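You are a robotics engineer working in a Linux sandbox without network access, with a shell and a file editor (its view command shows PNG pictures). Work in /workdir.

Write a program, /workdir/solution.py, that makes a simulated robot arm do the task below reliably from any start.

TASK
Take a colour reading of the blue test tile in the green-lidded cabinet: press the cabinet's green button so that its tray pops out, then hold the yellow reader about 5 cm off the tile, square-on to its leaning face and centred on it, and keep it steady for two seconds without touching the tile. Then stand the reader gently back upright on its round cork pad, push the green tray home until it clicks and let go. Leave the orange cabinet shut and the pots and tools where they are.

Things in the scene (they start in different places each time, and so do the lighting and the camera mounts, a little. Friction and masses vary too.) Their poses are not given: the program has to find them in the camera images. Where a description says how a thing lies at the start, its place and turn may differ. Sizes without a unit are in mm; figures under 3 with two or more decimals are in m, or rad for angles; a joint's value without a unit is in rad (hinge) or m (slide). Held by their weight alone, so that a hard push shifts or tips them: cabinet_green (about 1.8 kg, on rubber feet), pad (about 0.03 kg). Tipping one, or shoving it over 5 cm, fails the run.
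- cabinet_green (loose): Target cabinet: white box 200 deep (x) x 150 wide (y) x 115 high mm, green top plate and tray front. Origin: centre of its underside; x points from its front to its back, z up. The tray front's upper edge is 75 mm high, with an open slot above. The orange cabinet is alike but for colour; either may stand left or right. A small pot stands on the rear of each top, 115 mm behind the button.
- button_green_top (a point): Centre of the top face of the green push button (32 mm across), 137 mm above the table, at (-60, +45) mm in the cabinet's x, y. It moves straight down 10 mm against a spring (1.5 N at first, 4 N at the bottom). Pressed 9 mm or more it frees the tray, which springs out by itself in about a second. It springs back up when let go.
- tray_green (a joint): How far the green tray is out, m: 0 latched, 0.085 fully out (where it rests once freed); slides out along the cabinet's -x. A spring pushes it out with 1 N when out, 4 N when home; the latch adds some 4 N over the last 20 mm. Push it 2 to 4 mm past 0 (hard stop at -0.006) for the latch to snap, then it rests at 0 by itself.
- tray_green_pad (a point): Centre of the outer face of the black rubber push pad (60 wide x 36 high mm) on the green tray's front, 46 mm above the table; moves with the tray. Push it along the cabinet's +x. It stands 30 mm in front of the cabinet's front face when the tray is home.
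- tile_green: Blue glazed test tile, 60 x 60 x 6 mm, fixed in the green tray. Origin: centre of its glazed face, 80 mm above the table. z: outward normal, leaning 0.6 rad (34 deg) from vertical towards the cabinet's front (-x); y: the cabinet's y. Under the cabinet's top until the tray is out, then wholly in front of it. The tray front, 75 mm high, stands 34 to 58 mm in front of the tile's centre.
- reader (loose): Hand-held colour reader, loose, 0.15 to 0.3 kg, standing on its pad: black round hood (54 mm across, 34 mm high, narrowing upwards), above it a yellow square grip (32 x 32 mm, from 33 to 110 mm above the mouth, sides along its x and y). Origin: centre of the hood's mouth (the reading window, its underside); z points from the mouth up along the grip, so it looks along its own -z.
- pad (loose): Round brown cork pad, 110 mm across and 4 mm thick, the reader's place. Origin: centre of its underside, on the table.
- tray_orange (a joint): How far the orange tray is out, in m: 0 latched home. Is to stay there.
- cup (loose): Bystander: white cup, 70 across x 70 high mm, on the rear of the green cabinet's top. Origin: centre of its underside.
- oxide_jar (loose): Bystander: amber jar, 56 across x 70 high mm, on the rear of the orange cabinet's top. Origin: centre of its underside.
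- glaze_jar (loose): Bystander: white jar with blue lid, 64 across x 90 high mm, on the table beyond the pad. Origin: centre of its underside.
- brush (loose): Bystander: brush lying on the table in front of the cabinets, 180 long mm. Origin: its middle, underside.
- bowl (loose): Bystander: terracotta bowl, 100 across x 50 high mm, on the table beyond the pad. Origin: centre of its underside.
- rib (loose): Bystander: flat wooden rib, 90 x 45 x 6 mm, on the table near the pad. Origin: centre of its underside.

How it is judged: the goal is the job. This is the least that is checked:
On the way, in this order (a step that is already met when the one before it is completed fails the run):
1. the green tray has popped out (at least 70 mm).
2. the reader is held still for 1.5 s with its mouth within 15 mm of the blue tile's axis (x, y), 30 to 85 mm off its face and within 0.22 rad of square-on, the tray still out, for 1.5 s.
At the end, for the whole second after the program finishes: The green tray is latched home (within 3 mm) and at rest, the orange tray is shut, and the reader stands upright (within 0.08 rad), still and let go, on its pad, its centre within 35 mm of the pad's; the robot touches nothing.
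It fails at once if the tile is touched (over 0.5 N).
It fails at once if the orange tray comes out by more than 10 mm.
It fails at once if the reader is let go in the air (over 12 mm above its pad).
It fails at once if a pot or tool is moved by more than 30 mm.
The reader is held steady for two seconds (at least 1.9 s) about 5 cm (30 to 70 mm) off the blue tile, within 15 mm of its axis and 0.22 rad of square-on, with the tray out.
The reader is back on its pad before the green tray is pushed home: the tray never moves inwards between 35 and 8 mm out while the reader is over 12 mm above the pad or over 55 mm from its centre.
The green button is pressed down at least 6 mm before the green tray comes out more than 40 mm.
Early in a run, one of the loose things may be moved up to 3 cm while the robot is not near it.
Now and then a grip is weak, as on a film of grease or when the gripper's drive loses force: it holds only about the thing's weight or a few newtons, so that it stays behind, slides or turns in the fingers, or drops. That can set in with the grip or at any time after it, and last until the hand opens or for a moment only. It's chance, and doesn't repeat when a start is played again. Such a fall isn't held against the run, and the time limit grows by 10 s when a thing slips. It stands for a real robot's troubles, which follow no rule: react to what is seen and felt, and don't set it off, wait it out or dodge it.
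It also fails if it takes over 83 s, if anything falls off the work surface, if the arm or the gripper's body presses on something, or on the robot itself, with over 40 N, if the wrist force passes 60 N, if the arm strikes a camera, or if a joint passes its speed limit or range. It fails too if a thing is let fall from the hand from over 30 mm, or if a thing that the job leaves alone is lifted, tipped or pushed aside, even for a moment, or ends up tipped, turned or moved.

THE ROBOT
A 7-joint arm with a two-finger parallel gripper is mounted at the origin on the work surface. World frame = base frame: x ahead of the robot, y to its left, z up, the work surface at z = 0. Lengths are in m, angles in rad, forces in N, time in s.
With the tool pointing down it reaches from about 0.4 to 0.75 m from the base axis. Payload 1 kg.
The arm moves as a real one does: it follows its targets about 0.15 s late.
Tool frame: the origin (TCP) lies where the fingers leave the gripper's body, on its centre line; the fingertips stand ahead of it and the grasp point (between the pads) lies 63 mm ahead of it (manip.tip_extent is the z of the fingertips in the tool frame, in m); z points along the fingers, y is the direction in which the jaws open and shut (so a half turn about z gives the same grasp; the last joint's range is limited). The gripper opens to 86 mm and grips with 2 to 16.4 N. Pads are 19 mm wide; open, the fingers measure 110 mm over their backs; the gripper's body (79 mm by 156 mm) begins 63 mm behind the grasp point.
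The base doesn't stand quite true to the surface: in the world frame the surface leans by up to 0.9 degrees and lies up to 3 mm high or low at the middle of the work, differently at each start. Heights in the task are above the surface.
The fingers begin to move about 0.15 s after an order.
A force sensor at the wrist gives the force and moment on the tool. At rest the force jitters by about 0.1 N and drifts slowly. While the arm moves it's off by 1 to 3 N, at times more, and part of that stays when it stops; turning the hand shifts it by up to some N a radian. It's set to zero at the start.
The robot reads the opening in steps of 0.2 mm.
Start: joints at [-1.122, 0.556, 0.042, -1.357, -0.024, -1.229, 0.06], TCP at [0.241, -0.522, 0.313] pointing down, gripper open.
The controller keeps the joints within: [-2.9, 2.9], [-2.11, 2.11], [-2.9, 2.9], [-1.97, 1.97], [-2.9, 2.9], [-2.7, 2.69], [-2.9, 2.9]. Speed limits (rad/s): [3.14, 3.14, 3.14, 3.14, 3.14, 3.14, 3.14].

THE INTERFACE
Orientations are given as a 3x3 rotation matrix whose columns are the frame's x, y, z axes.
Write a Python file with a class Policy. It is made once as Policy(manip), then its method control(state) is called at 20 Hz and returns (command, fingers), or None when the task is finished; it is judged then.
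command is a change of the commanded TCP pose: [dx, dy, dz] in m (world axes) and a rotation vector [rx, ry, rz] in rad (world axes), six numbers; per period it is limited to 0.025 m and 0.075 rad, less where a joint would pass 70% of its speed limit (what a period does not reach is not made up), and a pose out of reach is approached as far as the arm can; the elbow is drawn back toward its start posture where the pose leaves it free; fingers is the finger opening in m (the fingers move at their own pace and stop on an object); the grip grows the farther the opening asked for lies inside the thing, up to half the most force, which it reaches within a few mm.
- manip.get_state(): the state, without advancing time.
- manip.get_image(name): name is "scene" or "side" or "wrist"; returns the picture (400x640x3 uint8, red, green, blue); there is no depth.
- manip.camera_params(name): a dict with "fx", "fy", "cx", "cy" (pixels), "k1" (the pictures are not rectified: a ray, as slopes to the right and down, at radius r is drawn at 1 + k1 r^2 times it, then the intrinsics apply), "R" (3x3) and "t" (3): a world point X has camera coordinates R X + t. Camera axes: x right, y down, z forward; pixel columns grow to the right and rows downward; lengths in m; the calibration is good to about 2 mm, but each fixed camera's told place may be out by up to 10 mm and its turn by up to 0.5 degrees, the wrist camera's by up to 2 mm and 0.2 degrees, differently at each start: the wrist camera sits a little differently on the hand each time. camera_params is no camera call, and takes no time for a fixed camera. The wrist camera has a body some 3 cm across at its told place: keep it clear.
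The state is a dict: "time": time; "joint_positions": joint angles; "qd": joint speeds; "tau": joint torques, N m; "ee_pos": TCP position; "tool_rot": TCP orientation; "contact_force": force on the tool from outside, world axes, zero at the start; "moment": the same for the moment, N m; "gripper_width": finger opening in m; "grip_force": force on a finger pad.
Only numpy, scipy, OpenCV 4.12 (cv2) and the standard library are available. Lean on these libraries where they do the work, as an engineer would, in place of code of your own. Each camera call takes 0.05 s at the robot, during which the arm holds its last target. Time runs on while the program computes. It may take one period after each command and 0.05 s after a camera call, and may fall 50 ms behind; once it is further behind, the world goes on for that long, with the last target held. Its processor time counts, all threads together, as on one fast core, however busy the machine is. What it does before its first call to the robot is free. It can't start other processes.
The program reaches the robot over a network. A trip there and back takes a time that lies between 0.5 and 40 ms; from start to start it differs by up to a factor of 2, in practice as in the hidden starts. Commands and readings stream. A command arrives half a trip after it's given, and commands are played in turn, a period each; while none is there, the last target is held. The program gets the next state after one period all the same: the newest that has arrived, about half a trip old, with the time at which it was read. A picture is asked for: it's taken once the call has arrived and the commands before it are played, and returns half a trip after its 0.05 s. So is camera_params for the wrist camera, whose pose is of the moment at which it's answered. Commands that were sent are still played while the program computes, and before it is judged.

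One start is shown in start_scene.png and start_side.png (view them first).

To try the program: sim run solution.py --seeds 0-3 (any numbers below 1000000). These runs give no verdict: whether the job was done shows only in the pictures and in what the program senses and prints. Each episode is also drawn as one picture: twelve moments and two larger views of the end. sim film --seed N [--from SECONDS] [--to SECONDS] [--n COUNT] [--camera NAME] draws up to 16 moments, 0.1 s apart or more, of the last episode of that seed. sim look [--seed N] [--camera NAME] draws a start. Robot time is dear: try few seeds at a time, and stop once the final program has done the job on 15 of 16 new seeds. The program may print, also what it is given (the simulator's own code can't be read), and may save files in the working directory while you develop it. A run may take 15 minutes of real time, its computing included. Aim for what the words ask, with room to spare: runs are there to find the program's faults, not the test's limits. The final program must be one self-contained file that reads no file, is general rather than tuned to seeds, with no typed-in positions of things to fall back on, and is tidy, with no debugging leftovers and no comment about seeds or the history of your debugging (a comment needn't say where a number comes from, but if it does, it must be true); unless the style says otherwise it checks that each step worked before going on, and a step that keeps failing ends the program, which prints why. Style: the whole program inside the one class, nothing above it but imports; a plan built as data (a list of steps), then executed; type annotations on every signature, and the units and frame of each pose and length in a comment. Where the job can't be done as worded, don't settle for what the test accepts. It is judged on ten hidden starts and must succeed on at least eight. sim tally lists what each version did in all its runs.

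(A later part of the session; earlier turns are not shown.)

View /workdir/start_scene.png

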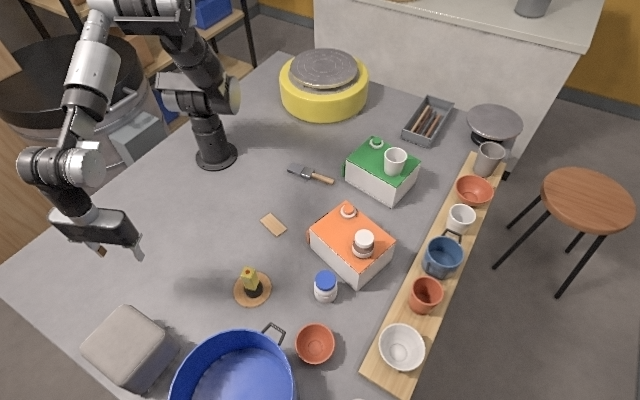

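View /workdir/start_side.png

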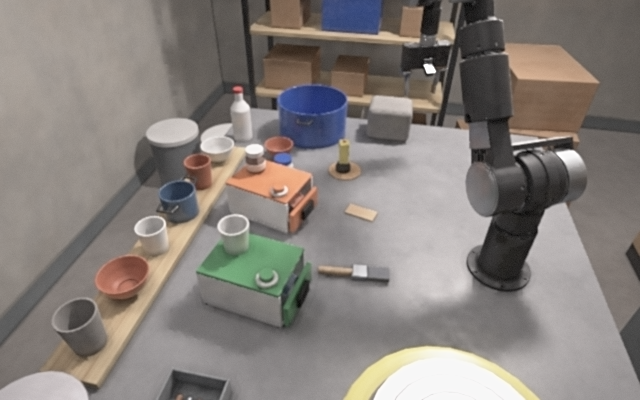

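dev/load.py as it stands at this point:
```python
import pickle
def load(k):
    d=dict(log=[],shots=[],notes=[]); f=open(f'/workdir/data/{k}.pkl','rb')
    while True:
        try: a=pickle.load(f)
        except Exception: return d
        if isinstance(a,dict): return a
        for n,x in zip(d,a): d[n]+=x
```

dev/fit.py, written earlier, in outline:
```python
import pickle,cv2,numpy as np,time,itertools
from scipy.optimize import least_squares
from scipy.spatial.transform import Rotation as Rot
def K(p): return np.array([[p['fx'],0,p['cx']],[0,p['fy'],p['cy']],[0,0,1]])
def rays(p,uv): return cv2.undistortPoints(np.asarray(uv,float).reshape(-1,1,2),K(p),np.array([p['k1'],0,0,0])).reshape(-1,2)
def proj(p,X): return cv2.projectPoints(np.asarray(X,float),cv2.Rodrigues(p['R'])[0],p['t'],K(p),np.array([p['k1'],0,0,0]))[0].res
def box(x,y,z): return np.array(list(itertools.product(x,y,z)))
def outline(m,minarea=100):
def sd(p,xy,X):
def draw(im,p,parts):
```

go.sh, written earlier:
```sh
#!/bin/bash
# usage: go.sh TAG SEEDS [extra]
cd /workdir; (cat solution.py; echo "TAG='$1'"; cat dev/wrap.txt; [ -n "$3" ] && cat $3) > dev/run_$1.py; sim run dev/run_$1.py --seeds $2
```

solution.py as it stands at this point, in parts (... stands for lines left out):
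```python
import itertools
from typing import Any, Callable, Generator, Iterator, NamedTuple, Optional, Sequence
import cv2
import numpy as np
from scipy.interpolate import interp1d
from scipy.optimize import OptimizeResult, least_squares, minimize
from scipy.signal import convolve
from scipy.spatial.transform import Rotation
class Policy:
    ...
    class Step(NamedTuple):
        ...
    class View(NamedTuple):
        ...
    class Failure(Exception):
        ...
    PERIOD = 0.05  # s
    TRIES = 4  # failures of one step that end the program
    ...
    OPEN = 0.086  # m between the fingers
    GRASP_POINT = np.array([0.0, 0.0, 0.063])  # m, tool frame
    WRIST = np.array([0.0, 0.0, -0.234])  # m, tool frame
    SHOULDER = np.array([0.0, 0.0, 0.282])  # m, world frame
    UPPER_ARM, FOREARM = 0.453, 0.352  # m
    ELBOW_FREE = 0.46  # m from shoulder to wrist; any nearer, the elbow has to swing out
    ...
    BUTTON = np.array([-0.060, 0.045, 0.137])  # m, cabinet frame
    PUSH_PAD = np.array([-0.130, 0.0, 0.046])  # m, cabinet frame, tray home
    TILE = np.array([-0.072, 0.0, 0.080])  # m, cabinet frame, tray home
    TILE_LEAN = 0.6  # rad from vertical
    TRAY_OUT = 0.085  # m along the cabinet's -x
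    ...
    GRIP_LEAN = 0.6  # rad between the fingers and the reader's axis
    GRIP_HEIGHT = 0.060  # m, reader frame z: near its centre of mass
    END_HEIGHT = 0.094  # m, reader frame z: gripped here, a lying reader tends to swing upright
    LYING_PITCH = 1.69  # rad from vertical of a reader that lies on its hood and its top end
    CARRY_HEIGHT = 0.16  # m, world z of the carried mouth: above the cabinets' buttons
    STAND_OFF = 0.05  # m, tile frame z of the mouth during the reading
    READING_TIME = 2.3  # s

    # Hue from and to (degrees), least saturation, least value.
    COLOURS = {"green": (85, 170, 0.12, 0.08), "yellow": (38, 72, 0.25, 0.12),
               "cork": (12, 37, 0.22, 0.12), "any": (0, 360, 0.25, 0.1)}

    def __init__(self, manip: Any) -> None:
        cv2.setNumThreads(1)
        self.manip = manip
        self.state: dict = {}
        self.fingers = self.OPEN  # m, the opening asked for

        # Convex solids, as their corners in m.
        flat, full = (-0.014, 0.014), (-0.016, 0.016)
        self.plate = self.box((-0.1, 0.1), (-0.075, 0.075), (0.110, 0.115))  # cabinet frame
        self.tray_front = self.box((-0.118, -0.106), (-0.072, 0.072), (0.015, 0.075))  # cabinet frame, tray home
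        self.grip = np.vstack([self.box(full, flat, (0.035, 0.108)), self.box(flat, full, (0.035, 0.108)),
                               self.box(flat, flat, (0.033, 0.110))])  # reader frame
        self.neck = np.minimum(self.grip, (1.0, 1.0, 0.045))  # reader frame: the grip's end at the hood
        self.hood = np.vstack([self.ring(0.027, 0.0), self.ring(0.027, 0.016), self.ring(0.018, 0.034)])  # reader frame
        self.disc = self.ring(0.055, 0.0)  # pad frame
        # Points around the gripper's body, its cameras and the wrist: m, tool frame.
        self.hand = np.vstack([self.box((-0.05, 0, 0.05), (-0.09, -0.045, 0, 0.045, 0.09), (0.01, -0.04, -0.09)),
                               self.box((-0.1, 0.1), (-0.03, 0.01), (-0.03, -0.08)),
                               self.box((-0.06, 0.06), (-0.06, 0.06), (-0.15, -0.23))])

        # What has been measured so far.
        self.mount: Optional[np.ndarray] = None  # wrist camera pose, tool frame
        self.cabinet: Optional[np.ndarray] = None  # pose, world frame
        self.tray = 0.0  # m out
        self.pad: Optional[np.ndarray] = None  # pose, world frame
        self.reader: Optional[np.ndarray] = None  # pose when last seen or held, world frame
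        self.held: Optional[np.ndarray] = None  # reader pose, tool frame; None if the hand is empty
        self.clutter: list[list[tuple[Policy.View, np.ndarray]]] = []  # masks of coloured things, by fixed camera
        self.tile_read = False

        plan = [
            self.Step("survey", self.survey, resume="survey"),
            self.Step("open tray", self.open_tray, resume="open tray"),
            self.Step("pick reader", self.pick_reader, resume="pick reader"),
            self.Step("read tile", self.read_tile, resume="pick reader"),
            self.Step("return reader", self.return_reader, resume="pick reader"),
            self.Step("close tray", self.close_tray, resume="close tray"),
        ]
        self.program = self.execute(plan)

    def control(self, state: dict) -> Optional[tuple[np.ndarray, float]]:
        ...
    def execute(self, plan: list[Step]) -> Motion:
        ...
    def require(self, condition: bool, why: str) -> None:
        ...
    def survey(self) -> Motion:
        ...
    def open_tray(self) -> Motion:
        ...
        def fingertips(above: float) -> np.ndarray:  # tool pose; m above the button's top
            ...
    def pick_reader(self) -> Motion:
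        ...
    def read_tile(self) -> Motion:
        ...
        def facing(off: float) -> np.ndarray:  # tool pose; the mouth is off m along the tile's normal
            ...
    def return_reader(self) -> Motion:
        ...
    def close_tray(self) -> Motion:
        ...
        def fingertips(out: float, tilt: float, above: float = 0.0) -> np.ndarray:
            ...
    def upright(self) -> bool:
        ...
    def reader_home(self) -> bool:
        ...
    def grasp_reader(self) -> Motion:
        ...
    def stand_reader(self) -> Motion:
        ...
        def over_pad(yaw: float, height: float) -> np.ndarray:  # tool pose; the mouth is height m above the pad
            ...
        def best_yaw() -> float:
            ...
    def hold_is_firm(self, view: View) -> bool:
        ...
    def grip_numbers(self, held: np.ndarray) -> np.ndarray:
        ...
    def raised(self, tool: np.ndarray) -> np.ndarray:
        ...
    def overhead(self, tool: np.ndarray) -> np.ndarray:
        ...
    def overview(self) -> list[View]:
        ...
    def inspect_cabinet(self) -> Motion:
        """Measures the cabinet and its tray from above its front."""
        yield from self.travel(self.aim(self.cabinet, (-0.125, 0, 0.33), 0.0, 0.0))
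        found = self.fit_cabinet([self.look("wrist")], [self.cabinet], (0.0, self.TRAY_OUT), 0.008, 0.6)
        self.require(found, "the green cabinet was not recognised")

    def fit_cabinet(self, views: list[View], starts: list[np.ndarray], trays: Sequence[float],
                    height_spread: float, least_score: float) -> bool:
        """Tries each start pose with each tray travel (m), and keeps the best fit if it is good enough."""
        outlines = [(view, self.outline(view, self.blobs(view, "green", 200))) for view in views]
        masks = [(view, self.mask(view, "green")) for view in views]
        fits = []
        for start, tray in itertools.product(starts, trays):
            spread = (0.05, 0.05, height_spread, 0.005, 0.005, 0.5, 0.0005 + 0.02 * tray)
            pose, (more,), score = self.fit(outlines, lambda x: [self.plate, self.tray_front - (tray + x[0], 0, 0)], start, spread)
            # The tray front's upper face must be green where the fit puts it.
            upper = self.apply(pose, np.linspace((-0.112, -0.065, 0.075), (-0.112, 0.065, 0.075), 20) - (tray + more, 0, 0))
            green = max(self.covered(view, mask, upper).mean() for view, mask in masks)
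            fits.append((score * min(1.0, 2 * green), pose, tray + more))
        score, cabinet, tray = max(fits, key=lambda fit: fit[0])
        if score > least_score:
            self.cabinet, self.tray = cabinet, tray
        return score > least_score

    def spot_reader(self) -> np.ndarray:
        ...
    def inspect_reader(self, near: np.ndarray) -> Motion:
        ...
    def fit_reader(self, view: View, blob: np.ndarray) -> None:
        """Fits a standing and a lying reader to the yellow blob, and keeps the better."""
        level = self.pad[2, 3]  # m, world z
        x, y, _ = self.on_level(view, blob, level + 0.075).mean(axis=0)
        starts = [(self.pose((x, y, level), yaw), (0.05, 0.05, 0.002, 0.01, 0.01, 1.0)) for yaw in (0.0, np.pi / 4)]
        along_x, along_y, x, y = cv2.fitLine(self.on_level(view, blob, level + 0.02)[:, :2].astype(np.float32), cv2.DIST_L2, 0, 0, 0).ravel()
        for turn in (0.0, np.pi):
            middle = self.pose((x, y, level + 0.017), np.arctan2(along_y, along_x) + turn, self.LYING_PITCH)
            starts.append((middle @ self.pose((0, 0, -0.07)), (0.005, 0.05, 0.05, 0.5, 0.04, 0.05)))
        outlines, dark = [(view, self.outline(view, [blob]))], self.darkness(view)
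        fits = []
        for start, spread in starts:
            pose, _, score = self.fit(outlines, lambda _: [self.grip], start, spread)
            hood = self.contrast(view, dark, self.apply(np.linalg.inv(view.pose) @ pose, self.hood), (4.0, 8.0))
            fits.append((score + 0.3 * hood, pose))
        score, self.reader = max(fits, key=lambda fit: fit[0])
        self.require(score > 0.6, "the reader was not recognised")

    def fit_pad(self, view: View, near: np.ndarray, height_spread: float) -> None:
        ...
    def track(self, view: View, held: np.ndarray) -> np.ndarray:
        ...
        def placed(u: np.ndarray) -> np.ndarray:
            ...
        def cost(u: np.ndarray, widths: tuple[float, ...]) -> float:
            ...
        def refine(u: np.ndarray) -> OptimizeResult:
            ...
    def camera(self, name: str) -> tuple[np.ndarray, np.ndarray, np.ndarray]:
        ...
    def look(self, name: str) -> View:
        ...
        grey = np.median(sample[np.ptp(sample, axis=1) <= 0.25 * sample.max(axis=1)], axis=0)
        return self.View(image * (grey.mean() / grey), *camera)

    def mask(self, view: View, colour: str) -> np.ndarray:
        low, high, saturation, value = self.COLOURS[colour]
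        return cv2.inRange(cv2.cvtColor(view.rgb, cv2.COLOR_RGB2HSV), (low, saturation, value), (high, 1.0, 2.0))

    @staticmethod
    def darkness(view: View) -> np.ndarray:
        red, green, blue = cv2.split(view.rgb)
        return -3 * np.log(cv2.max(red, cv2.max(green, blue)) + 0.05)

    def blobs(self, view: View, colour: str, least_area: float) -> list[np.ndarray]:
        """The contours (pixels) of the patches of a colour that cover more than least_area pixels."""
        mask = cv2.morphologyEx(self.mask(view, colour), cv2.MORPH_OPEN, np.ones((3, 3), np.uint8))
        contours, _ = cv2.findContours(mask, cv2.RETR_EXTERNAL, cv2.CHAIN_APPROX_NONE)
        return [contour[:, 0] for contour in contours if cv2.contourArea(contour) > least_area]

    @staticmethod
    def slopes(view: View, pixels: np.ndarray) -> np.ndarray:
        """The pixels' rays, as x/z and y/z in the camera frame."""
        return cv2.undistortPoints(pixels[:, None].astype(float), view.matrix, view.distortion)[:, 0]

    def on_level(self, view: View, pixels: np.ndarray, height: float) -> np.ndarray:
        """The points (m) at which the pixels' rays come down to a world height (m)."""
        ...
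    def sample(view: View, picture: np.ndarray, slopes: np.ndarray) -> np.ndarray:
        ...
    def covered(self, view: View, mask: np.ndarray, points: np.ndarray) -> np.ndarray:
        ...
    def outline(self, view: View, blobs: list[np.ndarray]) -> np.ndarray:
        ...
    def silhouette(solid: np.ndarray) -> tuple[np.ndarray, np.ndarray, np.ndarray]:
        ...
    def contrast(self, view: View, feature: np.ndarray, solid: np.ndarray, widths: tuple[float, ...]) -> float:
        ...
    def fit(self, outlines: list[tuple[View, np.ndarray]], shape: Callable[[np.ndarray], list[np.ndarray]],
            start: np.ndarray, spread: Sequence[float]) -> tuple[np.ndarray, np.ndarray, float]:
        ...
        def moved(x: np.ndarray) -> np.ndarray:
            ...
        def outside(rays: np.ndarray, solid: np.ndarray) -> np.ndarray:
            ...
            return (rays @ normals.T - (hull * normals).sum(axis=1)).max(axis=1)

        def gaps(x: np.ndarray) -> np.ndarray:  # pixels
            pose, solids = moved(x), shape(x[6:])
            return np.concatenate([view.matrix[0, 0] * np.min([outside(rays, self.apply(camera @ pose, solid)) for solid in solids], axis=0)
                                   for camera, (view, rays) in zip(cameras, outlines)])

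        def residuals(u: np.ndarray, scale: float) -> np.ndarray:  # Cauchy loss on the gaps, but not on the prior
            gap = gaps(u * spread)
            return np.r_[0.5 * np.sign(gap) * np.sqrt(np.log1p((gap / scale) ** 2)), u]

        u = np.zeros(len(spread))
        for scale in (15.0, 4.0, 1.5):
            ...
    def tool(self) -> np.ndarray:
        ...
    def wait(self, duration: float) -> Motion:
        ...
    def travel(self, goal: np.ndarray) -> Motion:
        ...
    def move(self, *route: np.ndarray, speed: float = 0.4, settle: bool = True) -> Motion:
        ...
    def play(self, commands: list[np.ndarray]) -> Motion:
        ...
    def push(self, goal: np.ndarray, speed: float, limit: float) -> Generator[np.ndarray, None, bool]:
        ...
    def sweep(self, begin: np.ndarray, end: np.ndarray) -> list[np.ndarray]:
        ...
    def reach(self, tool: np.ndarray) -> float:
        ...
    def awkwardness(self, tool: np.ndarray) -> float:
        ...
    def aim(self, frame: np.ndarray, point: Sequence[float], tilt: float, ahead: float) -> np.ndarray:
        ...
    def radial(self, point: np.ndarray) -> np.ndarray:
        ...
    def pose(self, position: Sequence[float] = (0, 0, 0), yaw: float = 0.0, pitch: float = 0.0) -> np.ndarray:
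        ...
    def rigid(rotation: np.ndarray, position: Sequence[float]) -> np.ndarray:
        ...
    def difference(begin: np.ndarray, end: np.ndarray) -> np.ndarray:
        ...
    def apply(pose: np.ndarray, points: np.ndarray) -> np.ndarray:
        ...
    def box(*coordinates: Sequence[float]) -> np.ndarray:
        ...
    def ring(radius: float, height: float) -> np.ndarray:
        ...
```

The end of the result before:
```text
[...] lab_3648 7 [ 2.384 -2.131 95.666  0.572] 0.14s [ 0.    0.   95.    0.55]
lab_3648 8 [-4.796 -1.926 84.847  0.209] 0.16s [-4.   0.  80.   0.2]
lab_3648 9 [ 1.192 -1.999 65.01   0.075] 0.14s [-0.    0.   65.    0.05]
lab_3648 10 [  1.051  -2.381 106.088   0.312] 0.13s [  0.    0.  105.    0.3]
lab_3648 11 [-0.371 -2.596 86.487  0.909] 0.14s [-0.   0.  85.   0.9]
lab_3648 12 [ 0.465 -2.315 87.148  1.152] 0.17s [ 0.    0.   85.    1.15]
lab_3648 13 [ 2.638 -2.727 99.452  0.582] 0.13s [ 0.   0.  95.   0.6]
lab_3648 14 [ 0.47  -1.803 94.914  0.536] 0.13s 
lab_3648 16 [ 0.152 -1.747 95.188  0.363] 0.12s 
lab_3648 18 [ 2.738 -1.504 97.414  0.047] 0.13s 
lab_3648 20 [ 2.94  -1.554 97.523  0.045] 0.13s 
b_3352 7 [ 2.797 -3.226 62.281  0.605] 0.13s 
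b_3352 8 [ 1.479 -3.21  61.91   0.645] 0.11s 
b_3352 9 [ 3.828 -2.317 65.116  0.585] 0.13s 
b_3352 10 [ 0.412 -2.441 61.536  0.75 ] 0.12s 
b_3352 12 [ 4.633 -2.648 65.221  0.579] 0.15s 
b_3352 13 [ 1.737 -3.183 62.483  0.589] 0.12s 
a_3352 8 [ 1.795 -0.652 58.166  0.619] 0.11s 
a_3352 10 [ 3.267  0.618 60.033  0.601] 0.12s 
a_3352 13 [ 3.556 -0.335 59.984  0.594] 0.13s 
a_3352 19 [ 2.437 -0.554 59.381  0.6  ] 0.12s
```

```bash
cd /workdir; cat > dev/summ.py <<'E'
import sys,glob,numpy as np,cv2
sys.path.insert(0,'dev'); from load import load
np.set_printoptions(precision=1,suppress=True,linewidth=200)
for k in sys.argv[1:]:
    d=load(k); L=d['log']; Q=np.array([s['joint_positions'] for s in L])
    print('##',k,' '.join(n.replace('== ','') for n in d['notes'][2:]),'| q3',Q[:,2].min().round(2),Q[:,2].max().round(2),'q4max',Q[:,3].max().round(2),'q6max',Q[:,5].max().round(2),'q7',Q[:,6].min().round(2),Q[:,6].max().round(2))
    cab=[];hold=[];rd=[];pad=[]
    for s in d['shots']:
        F=[f for f in s['fits']]
        c=[f for f in F if len(f['r'][1])==1]
        if c and s['name']=='wrist':
            f=max(c,key=lambda f:f['r'][2]); T=f['r'][0]; cab.append(f"{(T[:3,3]*1e3).round(0).astype(int)}{np.arctan2(T[1,0],T[0,0]):.2f}/{f['r'][2]:.2f}")
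        hold+=[f"{f['r'][1][0]:.0f},{f['r'][1][2]:.0f},{f['r'][1][3]:.2f}" for f in F if f['r'][2]==9]
        o=[f for f in F if len(f['r'][1])==0]
        pad+=[f"{(f['r'][0][:3,3]*1e3).round(1)}/{f['r'][2]:.2f}" for f in o if len(f['parts'][0])==24 and np.ptp(f['parts'][0][:,2])<.005]
        r=[f for f in o if np.ptp(f['parts'][0][:,2])>.005]
        if r: f=max(r,key=lambda f:f['r'][2]); rd.append(f"{(f['r'][0][:3,3]*1e3).round(1)} tilt {np.arccos(f['r'][0][2,2]):.2f}/"+','.join(f"{f['r'][2]:.2f}" for f in r))
    print('  cab',*cab); print('  hold',*hold); print('  pad',*pad); print('  reader',*rd)
E
cat > dev/batch.sh <<'E'
#!/bin/bash
cd /workdir; dev/go.sh "$@" > /tmp/out_$1.txt; grep -v "drawn\|printed:" /tmp/out_$1.txt | sed 's/  peaks (.*limit)://'; python3 dev/summ.py $(grep -o "log $1_[0-9]*" /tmp/out_$1.txt | cut -c5-); grep drawn /tmp/out_$1.txt | head -1
E
chmod +x dev/batch.sh; dev/batch.sh c 8-15
```

```text
seed 8: ran (47.66 s, 1.77 s of it while the program computed)
 {'wrist_N': 13.07, 'joint_speed': 0.42}
    log c_3648
    Done after 46.3 s.
seed 9: ran (42.73 s, 1.7 s of it while the program computed)
 {'wrist_N': 11.58, 'joint_speed': 0.41}
    log c_4672
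    Done after 41.3 s.
seed 10: ran (47.97 s, 1.48 s of it while the program computed)
 {'wrist_N': 12.26, 'joint_speed': 0.38}
    log c_4624
    Done after 46.6 s.
seed 11: ran (47.97 s, 1.62 s of it while the program computed)
 {'wrist_N': 12.23, 'joint_speed': 0.33}
    log c_3664
    Done after 46.6 s.
seed 12: ran (43.04 s, 1.64 s of it while the program computed)
 {'wrist_N': 10.9, 'joint_speed': 0.45}
    log c_3776
    Done after 41.7 s.
seed 13: ran (43.07 s, 1.73 s of it while the program computed)
 {'wrist_N': 12.91, 'joint_speed': 0.42}
    log c_2656
    Done after 41.7 s.
seed 14: ran (41.18 s, 1.72 s of it while the program computed)
 {'wrist_N': 11.31, 'joint_speed': 0.41}
    log c_0
    Done after 39.8 s.
seed 15: ran (47.76 s, 1.68 s of it while the program computed)
 {'wrist_N': 11.75, 'joint_speed': 0.35}
    log c_9456
    Done after 46.4 s.
8 run
## c_3648 7.6 pick reader 16.8 read tile 25.6 return reader 35.5 close tray | q3 -0.24 0.38 q4max -1.08 q6max -0.5 q7 -1.29 1.34
  cab [658 223   0]0.12/0.83 [659 223   0]0.12/0.91 [660 227   0]0.12/0.59 [658 224   0]0.12/0.91 [658 224  -1]0.12/0.89
  hold 7,61,0.60 8,62,0.60 8,62,0.59 7,62,0.58 7,62,0.58 7,62,0.59 8,62,0.59 7,62,0.58 8,62,0.57 8,62,0.58 7,62,0.60
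  pad [ 504.5 -358.5    3.8]/1.00 [ 503.6 -362.8    2.4]/0.81 [ 502.9 -357.8    2.1]/0.64
  reader [ 514.7 -366.5    3.6] tilt 0.00/1.00,1.00,0.34,0.35 [ 499.5 -359.1    1.9] tilt 0.01/0.95,0.95,0.38,0.41
## c_4672 7.1 pick reader 13.9 read tile 20.9 return reader 30.3 close tray | q3 -0.59 0.31 q4max -1.36 q6max -0.29 q7 -1.32 0.22
  cab [613  61   0]0.12/0.93 [614  60   1]0.12/0.80 [615  63   1]0.11/0.62 [614  63   0]0.12/0.79 [619  63   2]0.11/0.82
  hold 7,60,0.62 7,61,0.61 7,60,0.61 7,60,0.62 7,60,0.62 7,60,0.62 7,60,0.62 7,60,0.62 7,60,0.61 7,60,0.62
  pad [ 450.4 -277.6    4.8]/0.67 [ 445.9 -279.9    3.2]/0.73 [ 449.1 -280.3    5.1]/0.66
  reader [ 445.  -270.3    3.3] tilt 0.01/0.33,0.74,0.30,0.31 [ 448.5 -272.7    2.8] tilt 0.02/0.65,0.39,0.50,0.53
## c_4624 7.4 pick reader 16.2 read tile 25.5 return reader 35.9 close tray | q3 -0.12 0.67 q4max -0.96 q6max -0.6 q7 0.04 1.53
  cab [695 209  -1]-0.11/0.94 [696 209   0]-0.11/0.89 [697 211   0]-0.11/0.81 [695 209  -1]-0.11/0.91 [695 209  -1]-0.11/0.91
  hold -1,60,0.61 0,60,0.61 0,60,0.62 1,61,0.61 0,61,0.60 1,61,0.61 0,61,0.61 1,61,0.61 1,61,0.61 1,61,0.61 -1,60,0.62
  pad [ 524.2 -373.1    2.4]/0.66 [ 523.2 -380.5    0.9]/0.76 [ 523.9 -374.4    3.3]/0.65
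  reader [ 519.2 -365.1    2.6] tilt 0.01/1.00,1.00,0.23,0.23 [ 519.7 -375.7    2.6] tilt 0.00/0.93,0.93,0.17,0.19
## c_3664 7.2 pick reader 14.4 read tile 23.8 return reader 34.1 close tray | q3 -0.96 0.5 q4max -0.95 q6max -0.5 q7 -0.04 1.01
  cab [541 161  -5]-0.16/0.85 [543 161  -5]-0.15/0.91 [544 161  -5]-0.16/0.72 [542 161  -5]-0.15/0.91 [543 164  -4]-0.15/0.99
  hold 4,59,0.63 5,59,0.60 5,60,0.60 5,59,0.60 5,59,0.59 5,59,0.60 5,59,0.61 5,60,0.60 5,59,0.60 5,59,0.60 4,59,0.61
  pad [ 389.7 -362.4   -0.8]/1.00 [ 392.3 -362.5    0.2]/0.79 [ 388.1 -361.5   -1.8]/0.61
  reader [ 400.9 -369.    -0.9] tilt 0.01/0.97,0.97,0.22,0.40 [ 385.3 -362.    -1.9] tilt 0.00/1.00,1.00,0.25,0.53
## c_3776 7.0 pick reader 14.2 read tile 22.6 return reader 31.3 close tray | q3 -0.24 0.57 q4max -1.06 q6max -0.48 q7 -1.33 1.51
  cab [682 -37   6]-0.11/1.00 [682 -36   5]-0.10/0.92 [682 -33   5]-0.10/0.86 [682 -34   4]-0.10/0.89 [681 -35   4]-0.10/1.00
  hold 0,61,0.60 1,61,0.58 1,61,0.59 1,62,0.59 0,61,0.60 1,61,0.59 1,61,0.60 0,61,0.58 1,62,0.59 1,61,0.60 0,61,0.59
  pad [ 562.8 -332.7    8.2]/0.64 [ 556.2 -333.4    5.8]/0.77 [ 562.3 -333.9    9.3]/0.65
  reader [ 567.1 -321.5    8.1] tilt 0.01/0.93,0.93,0.18,0.20 [ 559.6 -330.3    9.5] tilt 0.01/0.87,0.87,0.19,0.56
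## c_2656 7.8 pick reader 15.6 read tile 23.0 return reader 31.4 close tray | q3 -0.44 0.3 q4max -1.23 q6max -0.42 q7 -1.28 0.4
  cab [686  57   5]-0.07/0.87 [685  58   4]-0.07/0.84 [684  58   3]-0.09/0.66 [685  60   3]-0.07/0.83 [684  59   3]-0.07/0.89
  hold 3,60,0.60 4,61,0.61 5,61,0.62 5,61,0.60 5,61,0.60 5,62,0.60 5,61,0.60 5,61,0.60 5,61,0.60 4,61,0.60
  pad [ 487.8 -222.5    2.5]/0.62 [ 484.7 -222.3    2.5]/0.80 [ 488.5 -223.6    3.8]/0.64
  reader [ 481.6 -216.4    1.3] tilt 0.01/0.93,0.93,0.50,0.51 [ 484.1 -219.8    2.6] tilt 0.00/0.96,0.96,0.35,0.59
## c_0 7.1 pick reader 14.6 read tile 22.1 return reader 30.2 close tray | q3 -0.3 0.44 q4max -1.22 q6max -0.42 q7 -0.43 0.92
  cab [633  10   2]0.15/0.86 [634   9   2]0.14/0.70 [634  11   3]0.14/0.47 [634   8   3]0.14/0.67 [635  10   2]0.15/0.86
  hold 1,60,0.64 2,60,0.63 -0,59,0.67 1,61,0.60 1,61,0.60 2,61,0.61 1,60,0.60 1,61,0.61 1,61,0.60 3,61,0.64
  pad [ 468.2 -224.6    2.5]/0.64 [ 470.3 -225.8    3.9]/0.76 [ 467.6 -225.3    3.6]/0.63
  reader [ 468.1 -214.8    4.3] tilt 0.01/1.00,1.00,0.42,0.30 [ 469.7 -227.7    4.9] tilt 0.01/1.00,1.00,0.53,0.52
## c_9456 7.8 pick reader 16.1 read tile 25.4 return reader 35.6 close tray | q3 -0.11 0.64 q4max -1.13 q6max -0.5 q7 0.0 1.28
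  cab [656 152   2]-0.15/1.00 [655 153   1]-0.15/0.90 [656 152   1]-0.16/0.96 [654 153   0]-0.15/0.91 [654 154   0]-0.14/0.96
  hold -2,60,0.61 -1,61,0.60 -2,61,0.61 -1,62,0.61 -1,61,0.61 -1,62,0.61 -1,61,0.61 -2,61,0.60 -2,61,0.61 -2,61,0.61 -3,60,0.61
  pad [ 442.8 -425.8   -4. ]/0.63 [ 440.  -432.5   -4.8]/0.75 [ 440.6 -425.5   -4.7]/0.59
  reader [ 439.  -417.2   -3.2] tilt 0.00/1.00,1.00,0.48,0.44 [ 438.1 -427.6   -4.4] tilt 0.01/0.98,0.98,0.25,0.23
seed 8 drawn, picture: /workdir/pics/film_35_8.png
```

```bash
cd /workdir; cat > dev/masks.py <<'E'
import sys,cv2,numpy as np
sys.path.insert(0,'.'); sys.path.insert(0,'dev')
from solution import Policy as P
from load import load
from fit import proj
class M:
    tip_extent=0.0749
    def get_image(s,n): return s.s['im']
    def camera_params(s,n): return s.s['p']
m=M(); p=P(m); ims=[]
for a in sys.argv[1:]:
    k,idx=a.split(':'); d=load(k)
    for i in map(int,idx.split(',')):
        m.s=s=d['shots'][i]; v=p.look('x'); im=s['im'][...,::-1].copy()
        for c,col in (('green',(0,0,255)),('yellow',(255,0,0)),('cork',(255,255,0))):
            cv2.drawContours(im,[b[:,None] for b in p.blobs(v,c,200)],-1,col,1)
        ims.append(cv2.putText(im,f'{k} {i}',(5,390),0,.6,(0,0,255),2))
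ims+=[ims[0]*0]*(-len(ims)%3)
cv2.imwrite('m1.png',np.vstack([np.hstack(ims[k:k+3]) for k in range(0,len(ims),3)]))
E
python3 -c "
import sys; sys.path.insert(0,'dev'); from load import load
for k in ('c_4672','c_0'): print([(i,s['name'],round(s['t'])) for i,s in enumerate(load(k)['shots'])])"; python3 dev/masks.py c_4672:3,6,16,19 c_0:2,3,9,18 c_2656:3,9 c_3648:2,9
```

View /workdir/m1.png

```text
[(0, 'scene', 0), (1, 'side', 0), (2, 'wrist', 3), (3, 'wrist', 7), (4, 'scene', 7), (5, 'side', 7), (6, 'wrist', 9), (7, 'wrist', 13), (8, 'wrist', 14), (9, 'wrist', 17), (10, 'wrist', 19), (11, 'wrist', 19), (12, 'wrist', 20), (13, 'wrist', 20), (14, 'wrist', 20), (15, 'wrist', 21), (16, 'wrist', 24), (17, 'wrist', 30), (18, 'wrist', 32), (19, 'wrist', 41)]
[(0, 'scene', 0), (1, 'side', 0), (2, 'wrist', 3), (3, 'wrist', 7), (4, 'scene', 7), (5, 'side', 7), (6, 'wrist', 9), (7, 'wrist', 14), (8, 'wrist', 15), (9, 'wrist', 18), (10, 'wrist', 20), (11, 'wrist', 20), (12, 'wrist', 21), (13, 'wrist', 21), (14, 'wrist', 22), (15, 'wrist', 22), (16, 'wrist', 25), (17, 'wrist', 30), (18, 'wrist', 32), (19, 'wrist', 40)]
```

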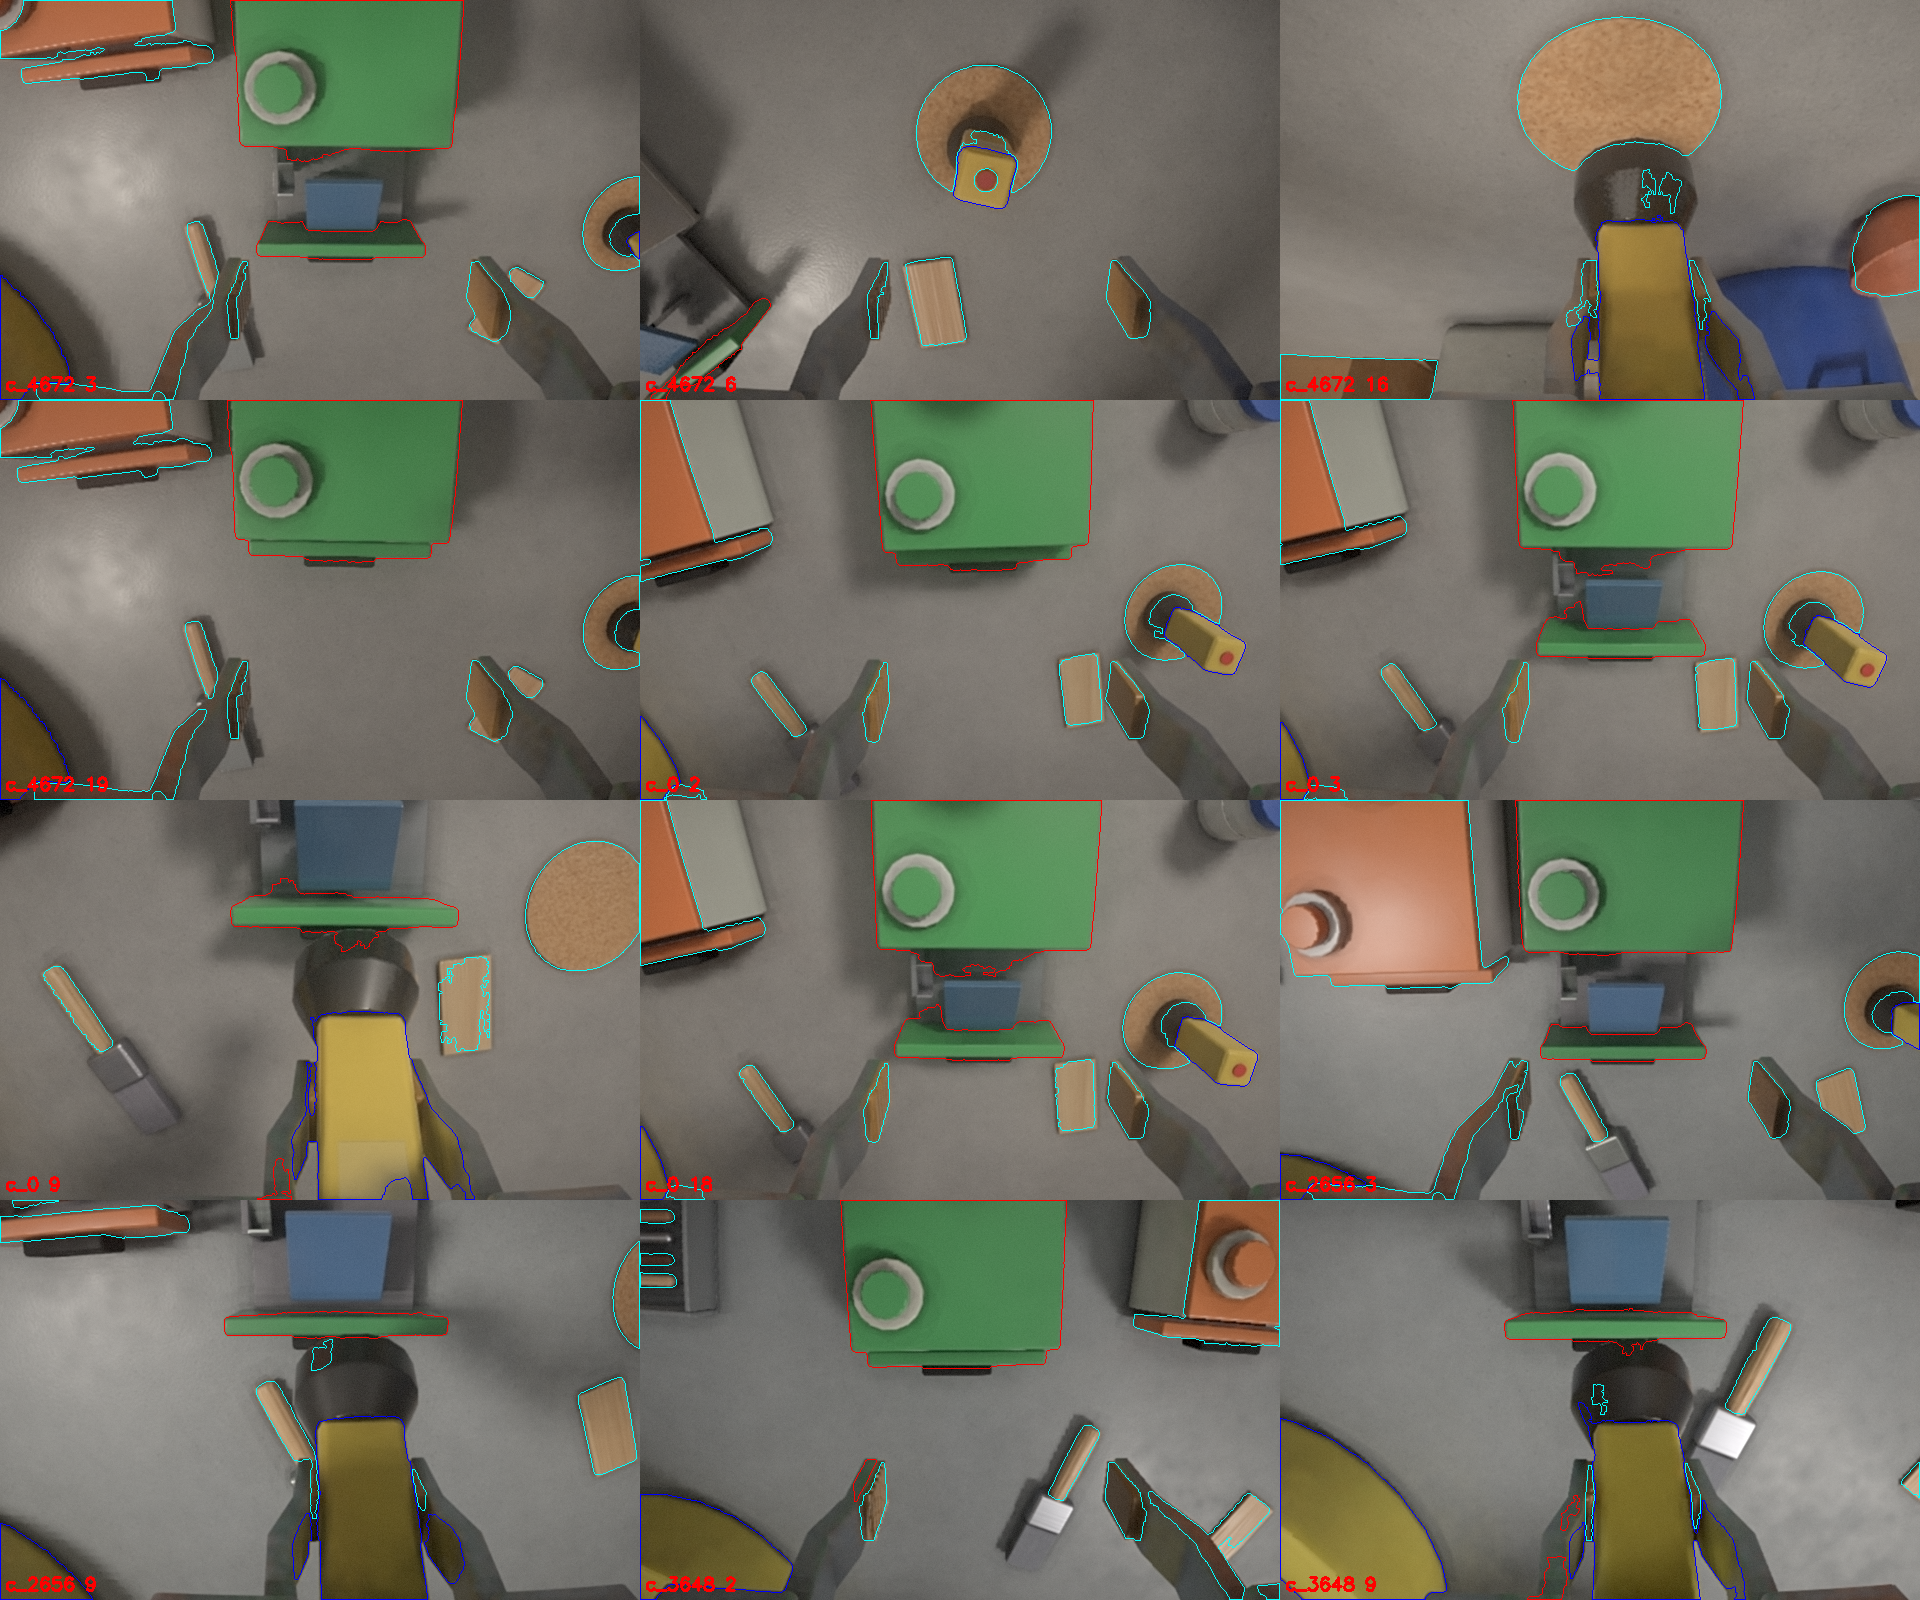

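```bash
cd /workdir; cat > /tmp/e.py <<'E'
exec(open('dev/ed.py').read())
between("    # Hue from and to","    def __init__",'''    # Hue from and to (degrees), least saturation, least chroma.
    COLOURS = {"green": (85, 170, 0.08, 0.065), "yellow": (38, 72, 0.25, 0.08),
               "cork": (12, 37, 0.22, 0.05), "any": (0, 360, 0.25, 0.05)}

''')
between("        low, high, saturation, value","    @staticmethod\n    def darkness",'''        low, high, least_saturation, least_chroma = self.COLOURS[colour]
        hue, saturation, value = cv2.split(cv2.cvtColor(view.rgb, cv2.COLOR_RGB2HSV))
        return cv2.inRange(cv2.merge([hue, saturation, saturation * value]), (low, least_saturation, least_chroma), (high, 2, 2))

''')
between("        def gaps(","        def residuals",'''        def gaps(x: np.ndarray) -> np.ndarray:  # pixels from each ray to the nearest solid's outline
            pose = moved(x)
            each = np.hstack([[view.matrix[0, 0] * outside(rays, self.apply(camera @ pose, solid)) for solid in shape(x[6:])]
                              for camera, (view, rays) in zip(cameras, outlines)])
            return each[np.abs(each).argmin(axis=0), np.arange(each.shape[1])]

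''')
rep("        self.hood = np.vstack","        self.cap = np.maximum(self.grip, (-1.0, -1.0, 0.106))  # reader frame: the grip's top end\n        self.hood = np.vstack")
rep("lambda _: [self.grip], start","lambda _: [self.grip, self.cap], start")
save()
E
python3 /tmp/e.py; cat > dev/replay.py <<'E'
import sys,cv2,numpy as np,glob
sys.path.insert(0,'.'); sys.path.insert(0,'dev')
from solution import Policy as P
from load import load
np.set_printoptions(precision=1,suppress=True,linewidth=200)
class M:
    tip_extent=0.0749
    def get_image(s,n): return s.s['im']
    def camera_params(s,n): return s.s['p']
class Q(P):
    def fit(s,*a): r=P.fit(s,*a); s.sc.append(r[2]); return r
m=M(); rng=np.random.default_rng(0)
for f in sorted(sum([glob.glob(f'data/{t}_*.pkl') for t in sys.argv[1:]],[])):
    k=f[5:-4]; d=load(k); out=[];rd=[]
    for s in d['shots']:
        if s['name']!='wrist': continue
        c=[f for f in s['fits'] if len(f['r'][1])==1]; o=[f for f in s['fits'] if len(f['r'][1])==0]
        m.s=s; p=Q(m); p.sc=[]; v=p.look('w')
        if c:
            T=max(c,key=lambda f:f['r'][2])['r'][0]; res=[]
            for a in [None,*(rng.random()*6+np.arange(4)*1.57)]:
                S=T if a is None else P.rigid(np.eye(3),(.03*np.cos(a),.03*np.sin(a),0))@T@p.pose(yaw=rng.uniform(-.08,.08))
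                ok=p.fit_cabinet([v],[S],*(((0.,.085),.008,.6) if len(c)==2 else ((.085,),.001,.5)))
                if a is None: sc=max(p.sc); T1=p.cabinet if ok else T; tr=p.tray
                else: res.append(f"{np.linalg.norm((p.cabinet-T1)[:3,3])*1e3:.0f}" if ok else 'X')
            out.append(f"{sc:.2f} t{tr*1e3:.0f} {(T1-T)[:3,3]*1e3} [{' '.join(res)}]")
        r=[f for f in o if np.ptp(f['parts'][0][:,2])>.005]
        if r:
            T=max(r,key=lambda f:f['r'][2])['r'][0]; p.fit_pad(v,T[:3,3],.005)
            if p.pad is None: p.pad=np.eye(4)
            b=min([b for b in p.blobs(v,'yellow',800)],key=lambda b:np.linalg.norm(p.on_level(v,b,.05).mean(0)-T[:3,3]))
            p.sc=[]; p.fit_reader(v,b); rd.append(f"{np.round(p.sc,2).tolist()} {(p.reader-T)[:3,3]*1e3} dyaw {(np.arctan2(*(T[:3,:3].T@p.reader[:3,:3])[[1,0],0])+.785)%1.5708-.785:.2f}")
    print(k,*out,sep=' | '); print('    ',*rd,sep=' | ')
E
python3 dev/replay.py c
```

```text
c_0 | 1.00 t0 [ 0.7 -0.6 -1.6] [X 0 0 X] | 0.89 t84 [ 0.2 -0.4 -1.3] [0 0 0 0] | 1.00 t85 [ 0.7 -0.6 -0.3] [0 0 0 0] | 0.89 t84 [-0.  -0.5 -1.4] [0 0 0 0] | 1.00 t0 [ 0.5 -0.6 -1.6] [0 0 X 0]
     | [1.0, 1.0, 0.3, 0.4] [-0.  -0.1 -0. ] dyaw -0.00 | [1.0, 1.0, 0.28, 0.69] [-0.1  0.1  0.2] dyaw 0.00
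c_2656 | 1.00 t0 [-0.8 -0.8 -5.1] [X X 0 0] | 0.81 t86 [-0.2 -1.  -4.5] [0 0 0 0] | 0.54 t85 [ 1.2  5.8 -0.6] [0 0 0 0] | 0.80 t85 [-0.3 -0.8 -4.3] [0 0 0 0] | 1.00 t0 [-0.8 -0.8 -5. ] [0 0 X X]
     | [0.94, 0.94, 0.49, 0.45] [ 0.1 -0.1  0.3] dyaw 0.01 | [0.96, 0.96, 0.54, 0.71] [-0.2 -0.1  0. ] dyaw 0.01
c_3648 | 1.00 t0 [ 0.3 -0.3 -1.8] [0 0 0 X] | 0.84 t86 [ 0.  -0.4 -1.9] [0 0 0 0] | 0.57 t85 [-1.1 -0.2 -0.4] [0 0 0 0] | 0.84 t86 [ 0.1 -0.4 -1.6] [0 0 0 0] | 1.00 t0 [ 0.2 -0.4 -1.8] [X 0 0 0]
     | [1.0, 1.0, 0.34, 0.49] [-0.8 -0.1 -0.4] dyaw -0.01 | [0.95, 0.96, 0.22, 0.52] [-1.4  0.6 -0.9] dyaw -0.00
c_3664 | 1.00 t0 [ 0.2 -0.3 -1.4] [X X 0 0] | 0.85 t86 [ 0.1 -0.4 -1.3] [0 0 0 0] | 0.58 t85 [-0.9  0.2 -0.4] [0 0 0 0] | 0.85 t86 [ 0.1 -0.5 -1.1] [0 0 0 0] | 1.00 t0 [-0.  -0.4 -1.4] [0 0 X X]
     | [0.99, 0.99, 0.18, 0.27] [-0.7  0.6 -0.6] dyaw 0.02 | [1.0, 1.0, 0.5, 0.66] [-0.9  0.4 -0.1] dyaw -0.02
c_3776 | 1.00 t0 [ 0.1 -0.1 -2.4] [X 0 0 0] | 0.86 t85 [ 0.1 -0.1 -2.3] [0 0 0 0] | 0.72 t85 [-0.3 -0.2 -0.7] [0 0 0 0] | 0.86 t85 [-0.1 -0.2 -2.3] [0 0 0 0] | 1.00 t0 [-0.  -0.1 -2.6] [X X 0 0]
     | [0.94, 0.94, 0.22, 0.49] [-0.7 -0.1 -0.2] dyaw -0.00 | [0.91, 0.91, 0.25, 0.68] [-0.8  0.1 -0.1] dyaw 0.04
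c_4624 | 1.00 t0 [ 0.5 -0.1 -1.3] [0 X 0 0] | 0.80 t86 [ 0.  -0.  -1.1] [0 0 0 0] | 0.52 t85 [-1.1  0.6 -0.2] [0 0 0 0] | 0.83 t86 [ 0.2 -0.1 -1. ] [0 0 0 0] | 1.00 t0 [ 0.1  0.1 -1.4] [0 0 X X]
     | [1.0, 1.0, 0.28, 0.33] [-1.4  0.2 -0.9] dyaw -0.01 | [0.94, 0.94, 0.21, 0.32] [-1.   0.7 -0.3] dyaw -0.00
c_4672 | 0.99 t0 [ 0.1 -0.3 -2.8] [0 0 X 0] | 0.79 t86 [ 1.  -0.1 -2.2] [0 0 0 0] | 0.50 t0 [0. 0. 0.] [X 1 1 X] | 0.81 t86 [ 0.9 -0.2 -2.3] [0 0 0 0] | 1.00 t0 [-0.2  0.  -2.6] [0 X 0 0]
     | [0.99, 0.99, 0.36, 0.32] [0.9 0.2 0.7] dyaw -0.04 | [1.0, 1.0, 0.51, 0.51] [ 0.8 -2.9  2. ] dyaw 0.05
c_9456 | 1.00 t0 [ 0.5 -0.5 -1.5] [0 0 0 X] | 0.86 t86 [ 0.3 -0.5 -1.5] [0 0 0 0] | 0.60 t85 [ 0.1  2.2 -0.6] [0 0 0 0] | 0.86 t85 [ 0.3 -0.4 -1.4] [0 0 0 0] | 1.00 t0 [ 0.4 -0.6 -1.4] [X 0 0 0]
     | [1.0, 1.0, 0.3, 0.41] [-0.1  0.  -0. ] dyaw -0.01 | [0.97, 0.97, 0.21, 0.6] [0.3 0.  1. ] dyaw -0.01
```

```bash
cd /workdir; cat > /tmp/e.py <<'E'
exec(open('dev/ed.py').read())
rep('''        found = self.fit_cabinet([self.look("wrist")], [self.cabinet], (0.0, self.TRAY_OUT), 0.008, 0.6)''',
'''        starts = [self.cabinet @ self.pose((x, 0, 0)) for x in (-0.02, 0.02)]  # it may have been shifted
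        found = self.fit_cabinet([self.look("wrist")], starts, (0.0, self.TRAY_OUT), 0.008, 0.6)''')
between("            spread = (0.05, 0.05, height_spread","            # The tray front's upper","""            def solids(more: np.ndarray) -> list[np.ndarray]:
                return [self.plate, self.tray_front - (tray + more[0], 0, 0), self.tray_top - (tray + more[0], 0, 0)]

            pose, (more,), score = self.fit(outlines, solids, start, (0.05, 0.05, height_spread, 0.005, 0.005, 0.5, 0.0005 + 0.02 * tray))
""")
rep("        self.grip = np.vstack","        self.tray_top = np.maximum(self.tray_front, (-1.0, -1.0, 0.072))  # its upper face, often all that is lit\n        self.grip = np.vstack")
save()
t=open('dev/replay.py').read()
t=t.replace("ok=p.fit_cabinet([v],[S],","ok=p.fit_cabinet([v],[S@p.pose((x,0,0)) for x in ((-.02,.02) if len(c)>1 else (0,))],").replace("len(c)==2","len(c)>1")
t=t.replace("[{' '.join(res)}]\")","z{T1[2,3]*1e3:.1f} [{' '.join(res)}]\")")
t=t.replace("    print(k,*out","    print(k,'felt z',round((min(s['ee_pos'][2] for s in d['log'] if s['time']<7)+.010-.0749-.137)*1e3,1),*out")
open('dev/replay.py','w').write(t)
E
python3 /tmp/e.py; python3 dev/replay.py c | grep felt
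```

```text
c_0 | felt z | 0.5 | 1.00 t0 [ 0.7 -0.6 -1.6] z0.4 [X 0 0 0] | 0.89 t84 [ 0.2 -0.4 -1.3] z0.9 [0 0 0 0] | 1.00 t85 [ 0.7 -0.6 -0.3] z2.2 [0 0 0 X] | 0.89 t84 [-0.  -0.5 -1.5] z1.6 [0 0 0 0] | 1.00 t0 [ 0.5 -0.6 -1.6] z0.4 [0 0 X 0]
c_2656 | felt z | 0.3 | 1.00 t0 [-0.8 -0.8 -5.1] z0.4 [0 0 0 0] | 0.87 t85 [-0.1 -0.9 -4.4] z-0.4 [0 0 0 0] | 0.99 t85 [ 1.6  5.6 -0.3] z3.1 [X X 0 0] | 0.88 t85 [-0.2 -0.8 -4.1] z-0.7 [0 0 0 0] | 1.00 t0 [-0.8 -0.8 -5. ] z-1.9 [0 0 0 0]
c_3648 | felt z | -0.5 | 1.00 t0 [ 0.3 -0.3 -1.8] z-1.5 [0 0 0 X] | 0.84 t86 [-0.  -0.4 -1.9] z-1.7 [0 0 0 0] | 0.87 t85 [ 0.2 -0.5  0.4] z0.6 [0 X 0 0] | 0.84 t86 [ 0.1 -0.4 -1.6] z-2.0 [0 0 0 0] | 1.00 t0 [ 0.2 -0.4 -1.8] z-2.8 [0 0 0 0]
c_3664 | felt z | -3.5 | 1.00 t0 [ 0.2 -0.3 -1.4] z-6.1 [X 0 0 0] | 0.85 t86 [ 0.1 -0.4 -1.3] z-6.4 [0 0 0 0] | 0.66 t85 [-0.3  0.1  0.1] z-4.9 [0 0 0 X] | 0.85 t86 [ 0.1 -0.5 -1.1] z-6.4 [0 0 0 0] | 1.00 t0 [-0.  -0.4 -1.3] z-5.7 [0 0 X 0]
c_3776 | felt z | 2.8 | 1.00 t0 [ 0.1 -0.1 -2.4] z3.3 [X 0 0 0] | 0.86 t85 [ 0.1 -0.1 -2.3] z2.5 [0 0 0 0] | 0.84 t85 [ 1.1  2.5 -0.3] z4.3 [X 1 6 X] | 0.86 t85 [-0.1 -0.2 -2.3] z1.6 [0 0 0 0] | 1.00 t0 [-0.  -0.1 -2.6] z1.4 [0 0 0 0]
c_4624 | felt z | 2.5 | 1.00 t0 [ 0.5 -0.1 -1.3] z-2.0 [0 X 0 0] | 0.79 t86 [ 0.1 -0.  -1. ] z-1.2 [0 0 0 0] | 0.98 t85 [-0.   0.1  0.4] z0.2 [X X 0 0] | 0.83 t86 [ 0.2 -0.1 -0.9] z-1.5 [0 0 0 0] | 1.00 t0 [ 0.1  0.1 -1.4] z-2.8 [0 0 0 0]
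c_4672 | felt z | -1.4 | 0.99 t0 [ 0.1 -0.3 -2.8] z-2.3 [0 0 X 0] | 0.80 t86 [ 1.1 -0.1 -2.2] z-1.4 [0 0 0 0] | 0.85 t85 [0.9 1.2 0.3] z1.0 [X X 0 0] | 0.81 t86 [ 0.9 -0.2 -2.3] z-1.8 [0 0 0 0] | 1.00 t0 [-0.2  0.  -2.6] z-0.9 [0 X 0 0]
c_9456 | felt z | 1.2 | 1.00 t0 [ 0.5 -0.5 -1.5] z0.2 [0 0 0 X] | 0.86 t86 [ 0.3 -0.5 -1.5] z-0.3 [0 0 0 0] | 0.98 t85 [1.5 0.9 0.2] z1.4 [0 0 X 0] | 0.86 t85 [ 0.3 -0.4 -1.4] z-1.1 [0 0 0 0] | 1.00 t0 [ 0.4 -0.6 -1.4] z-1.5 [X 0 0 0]
```

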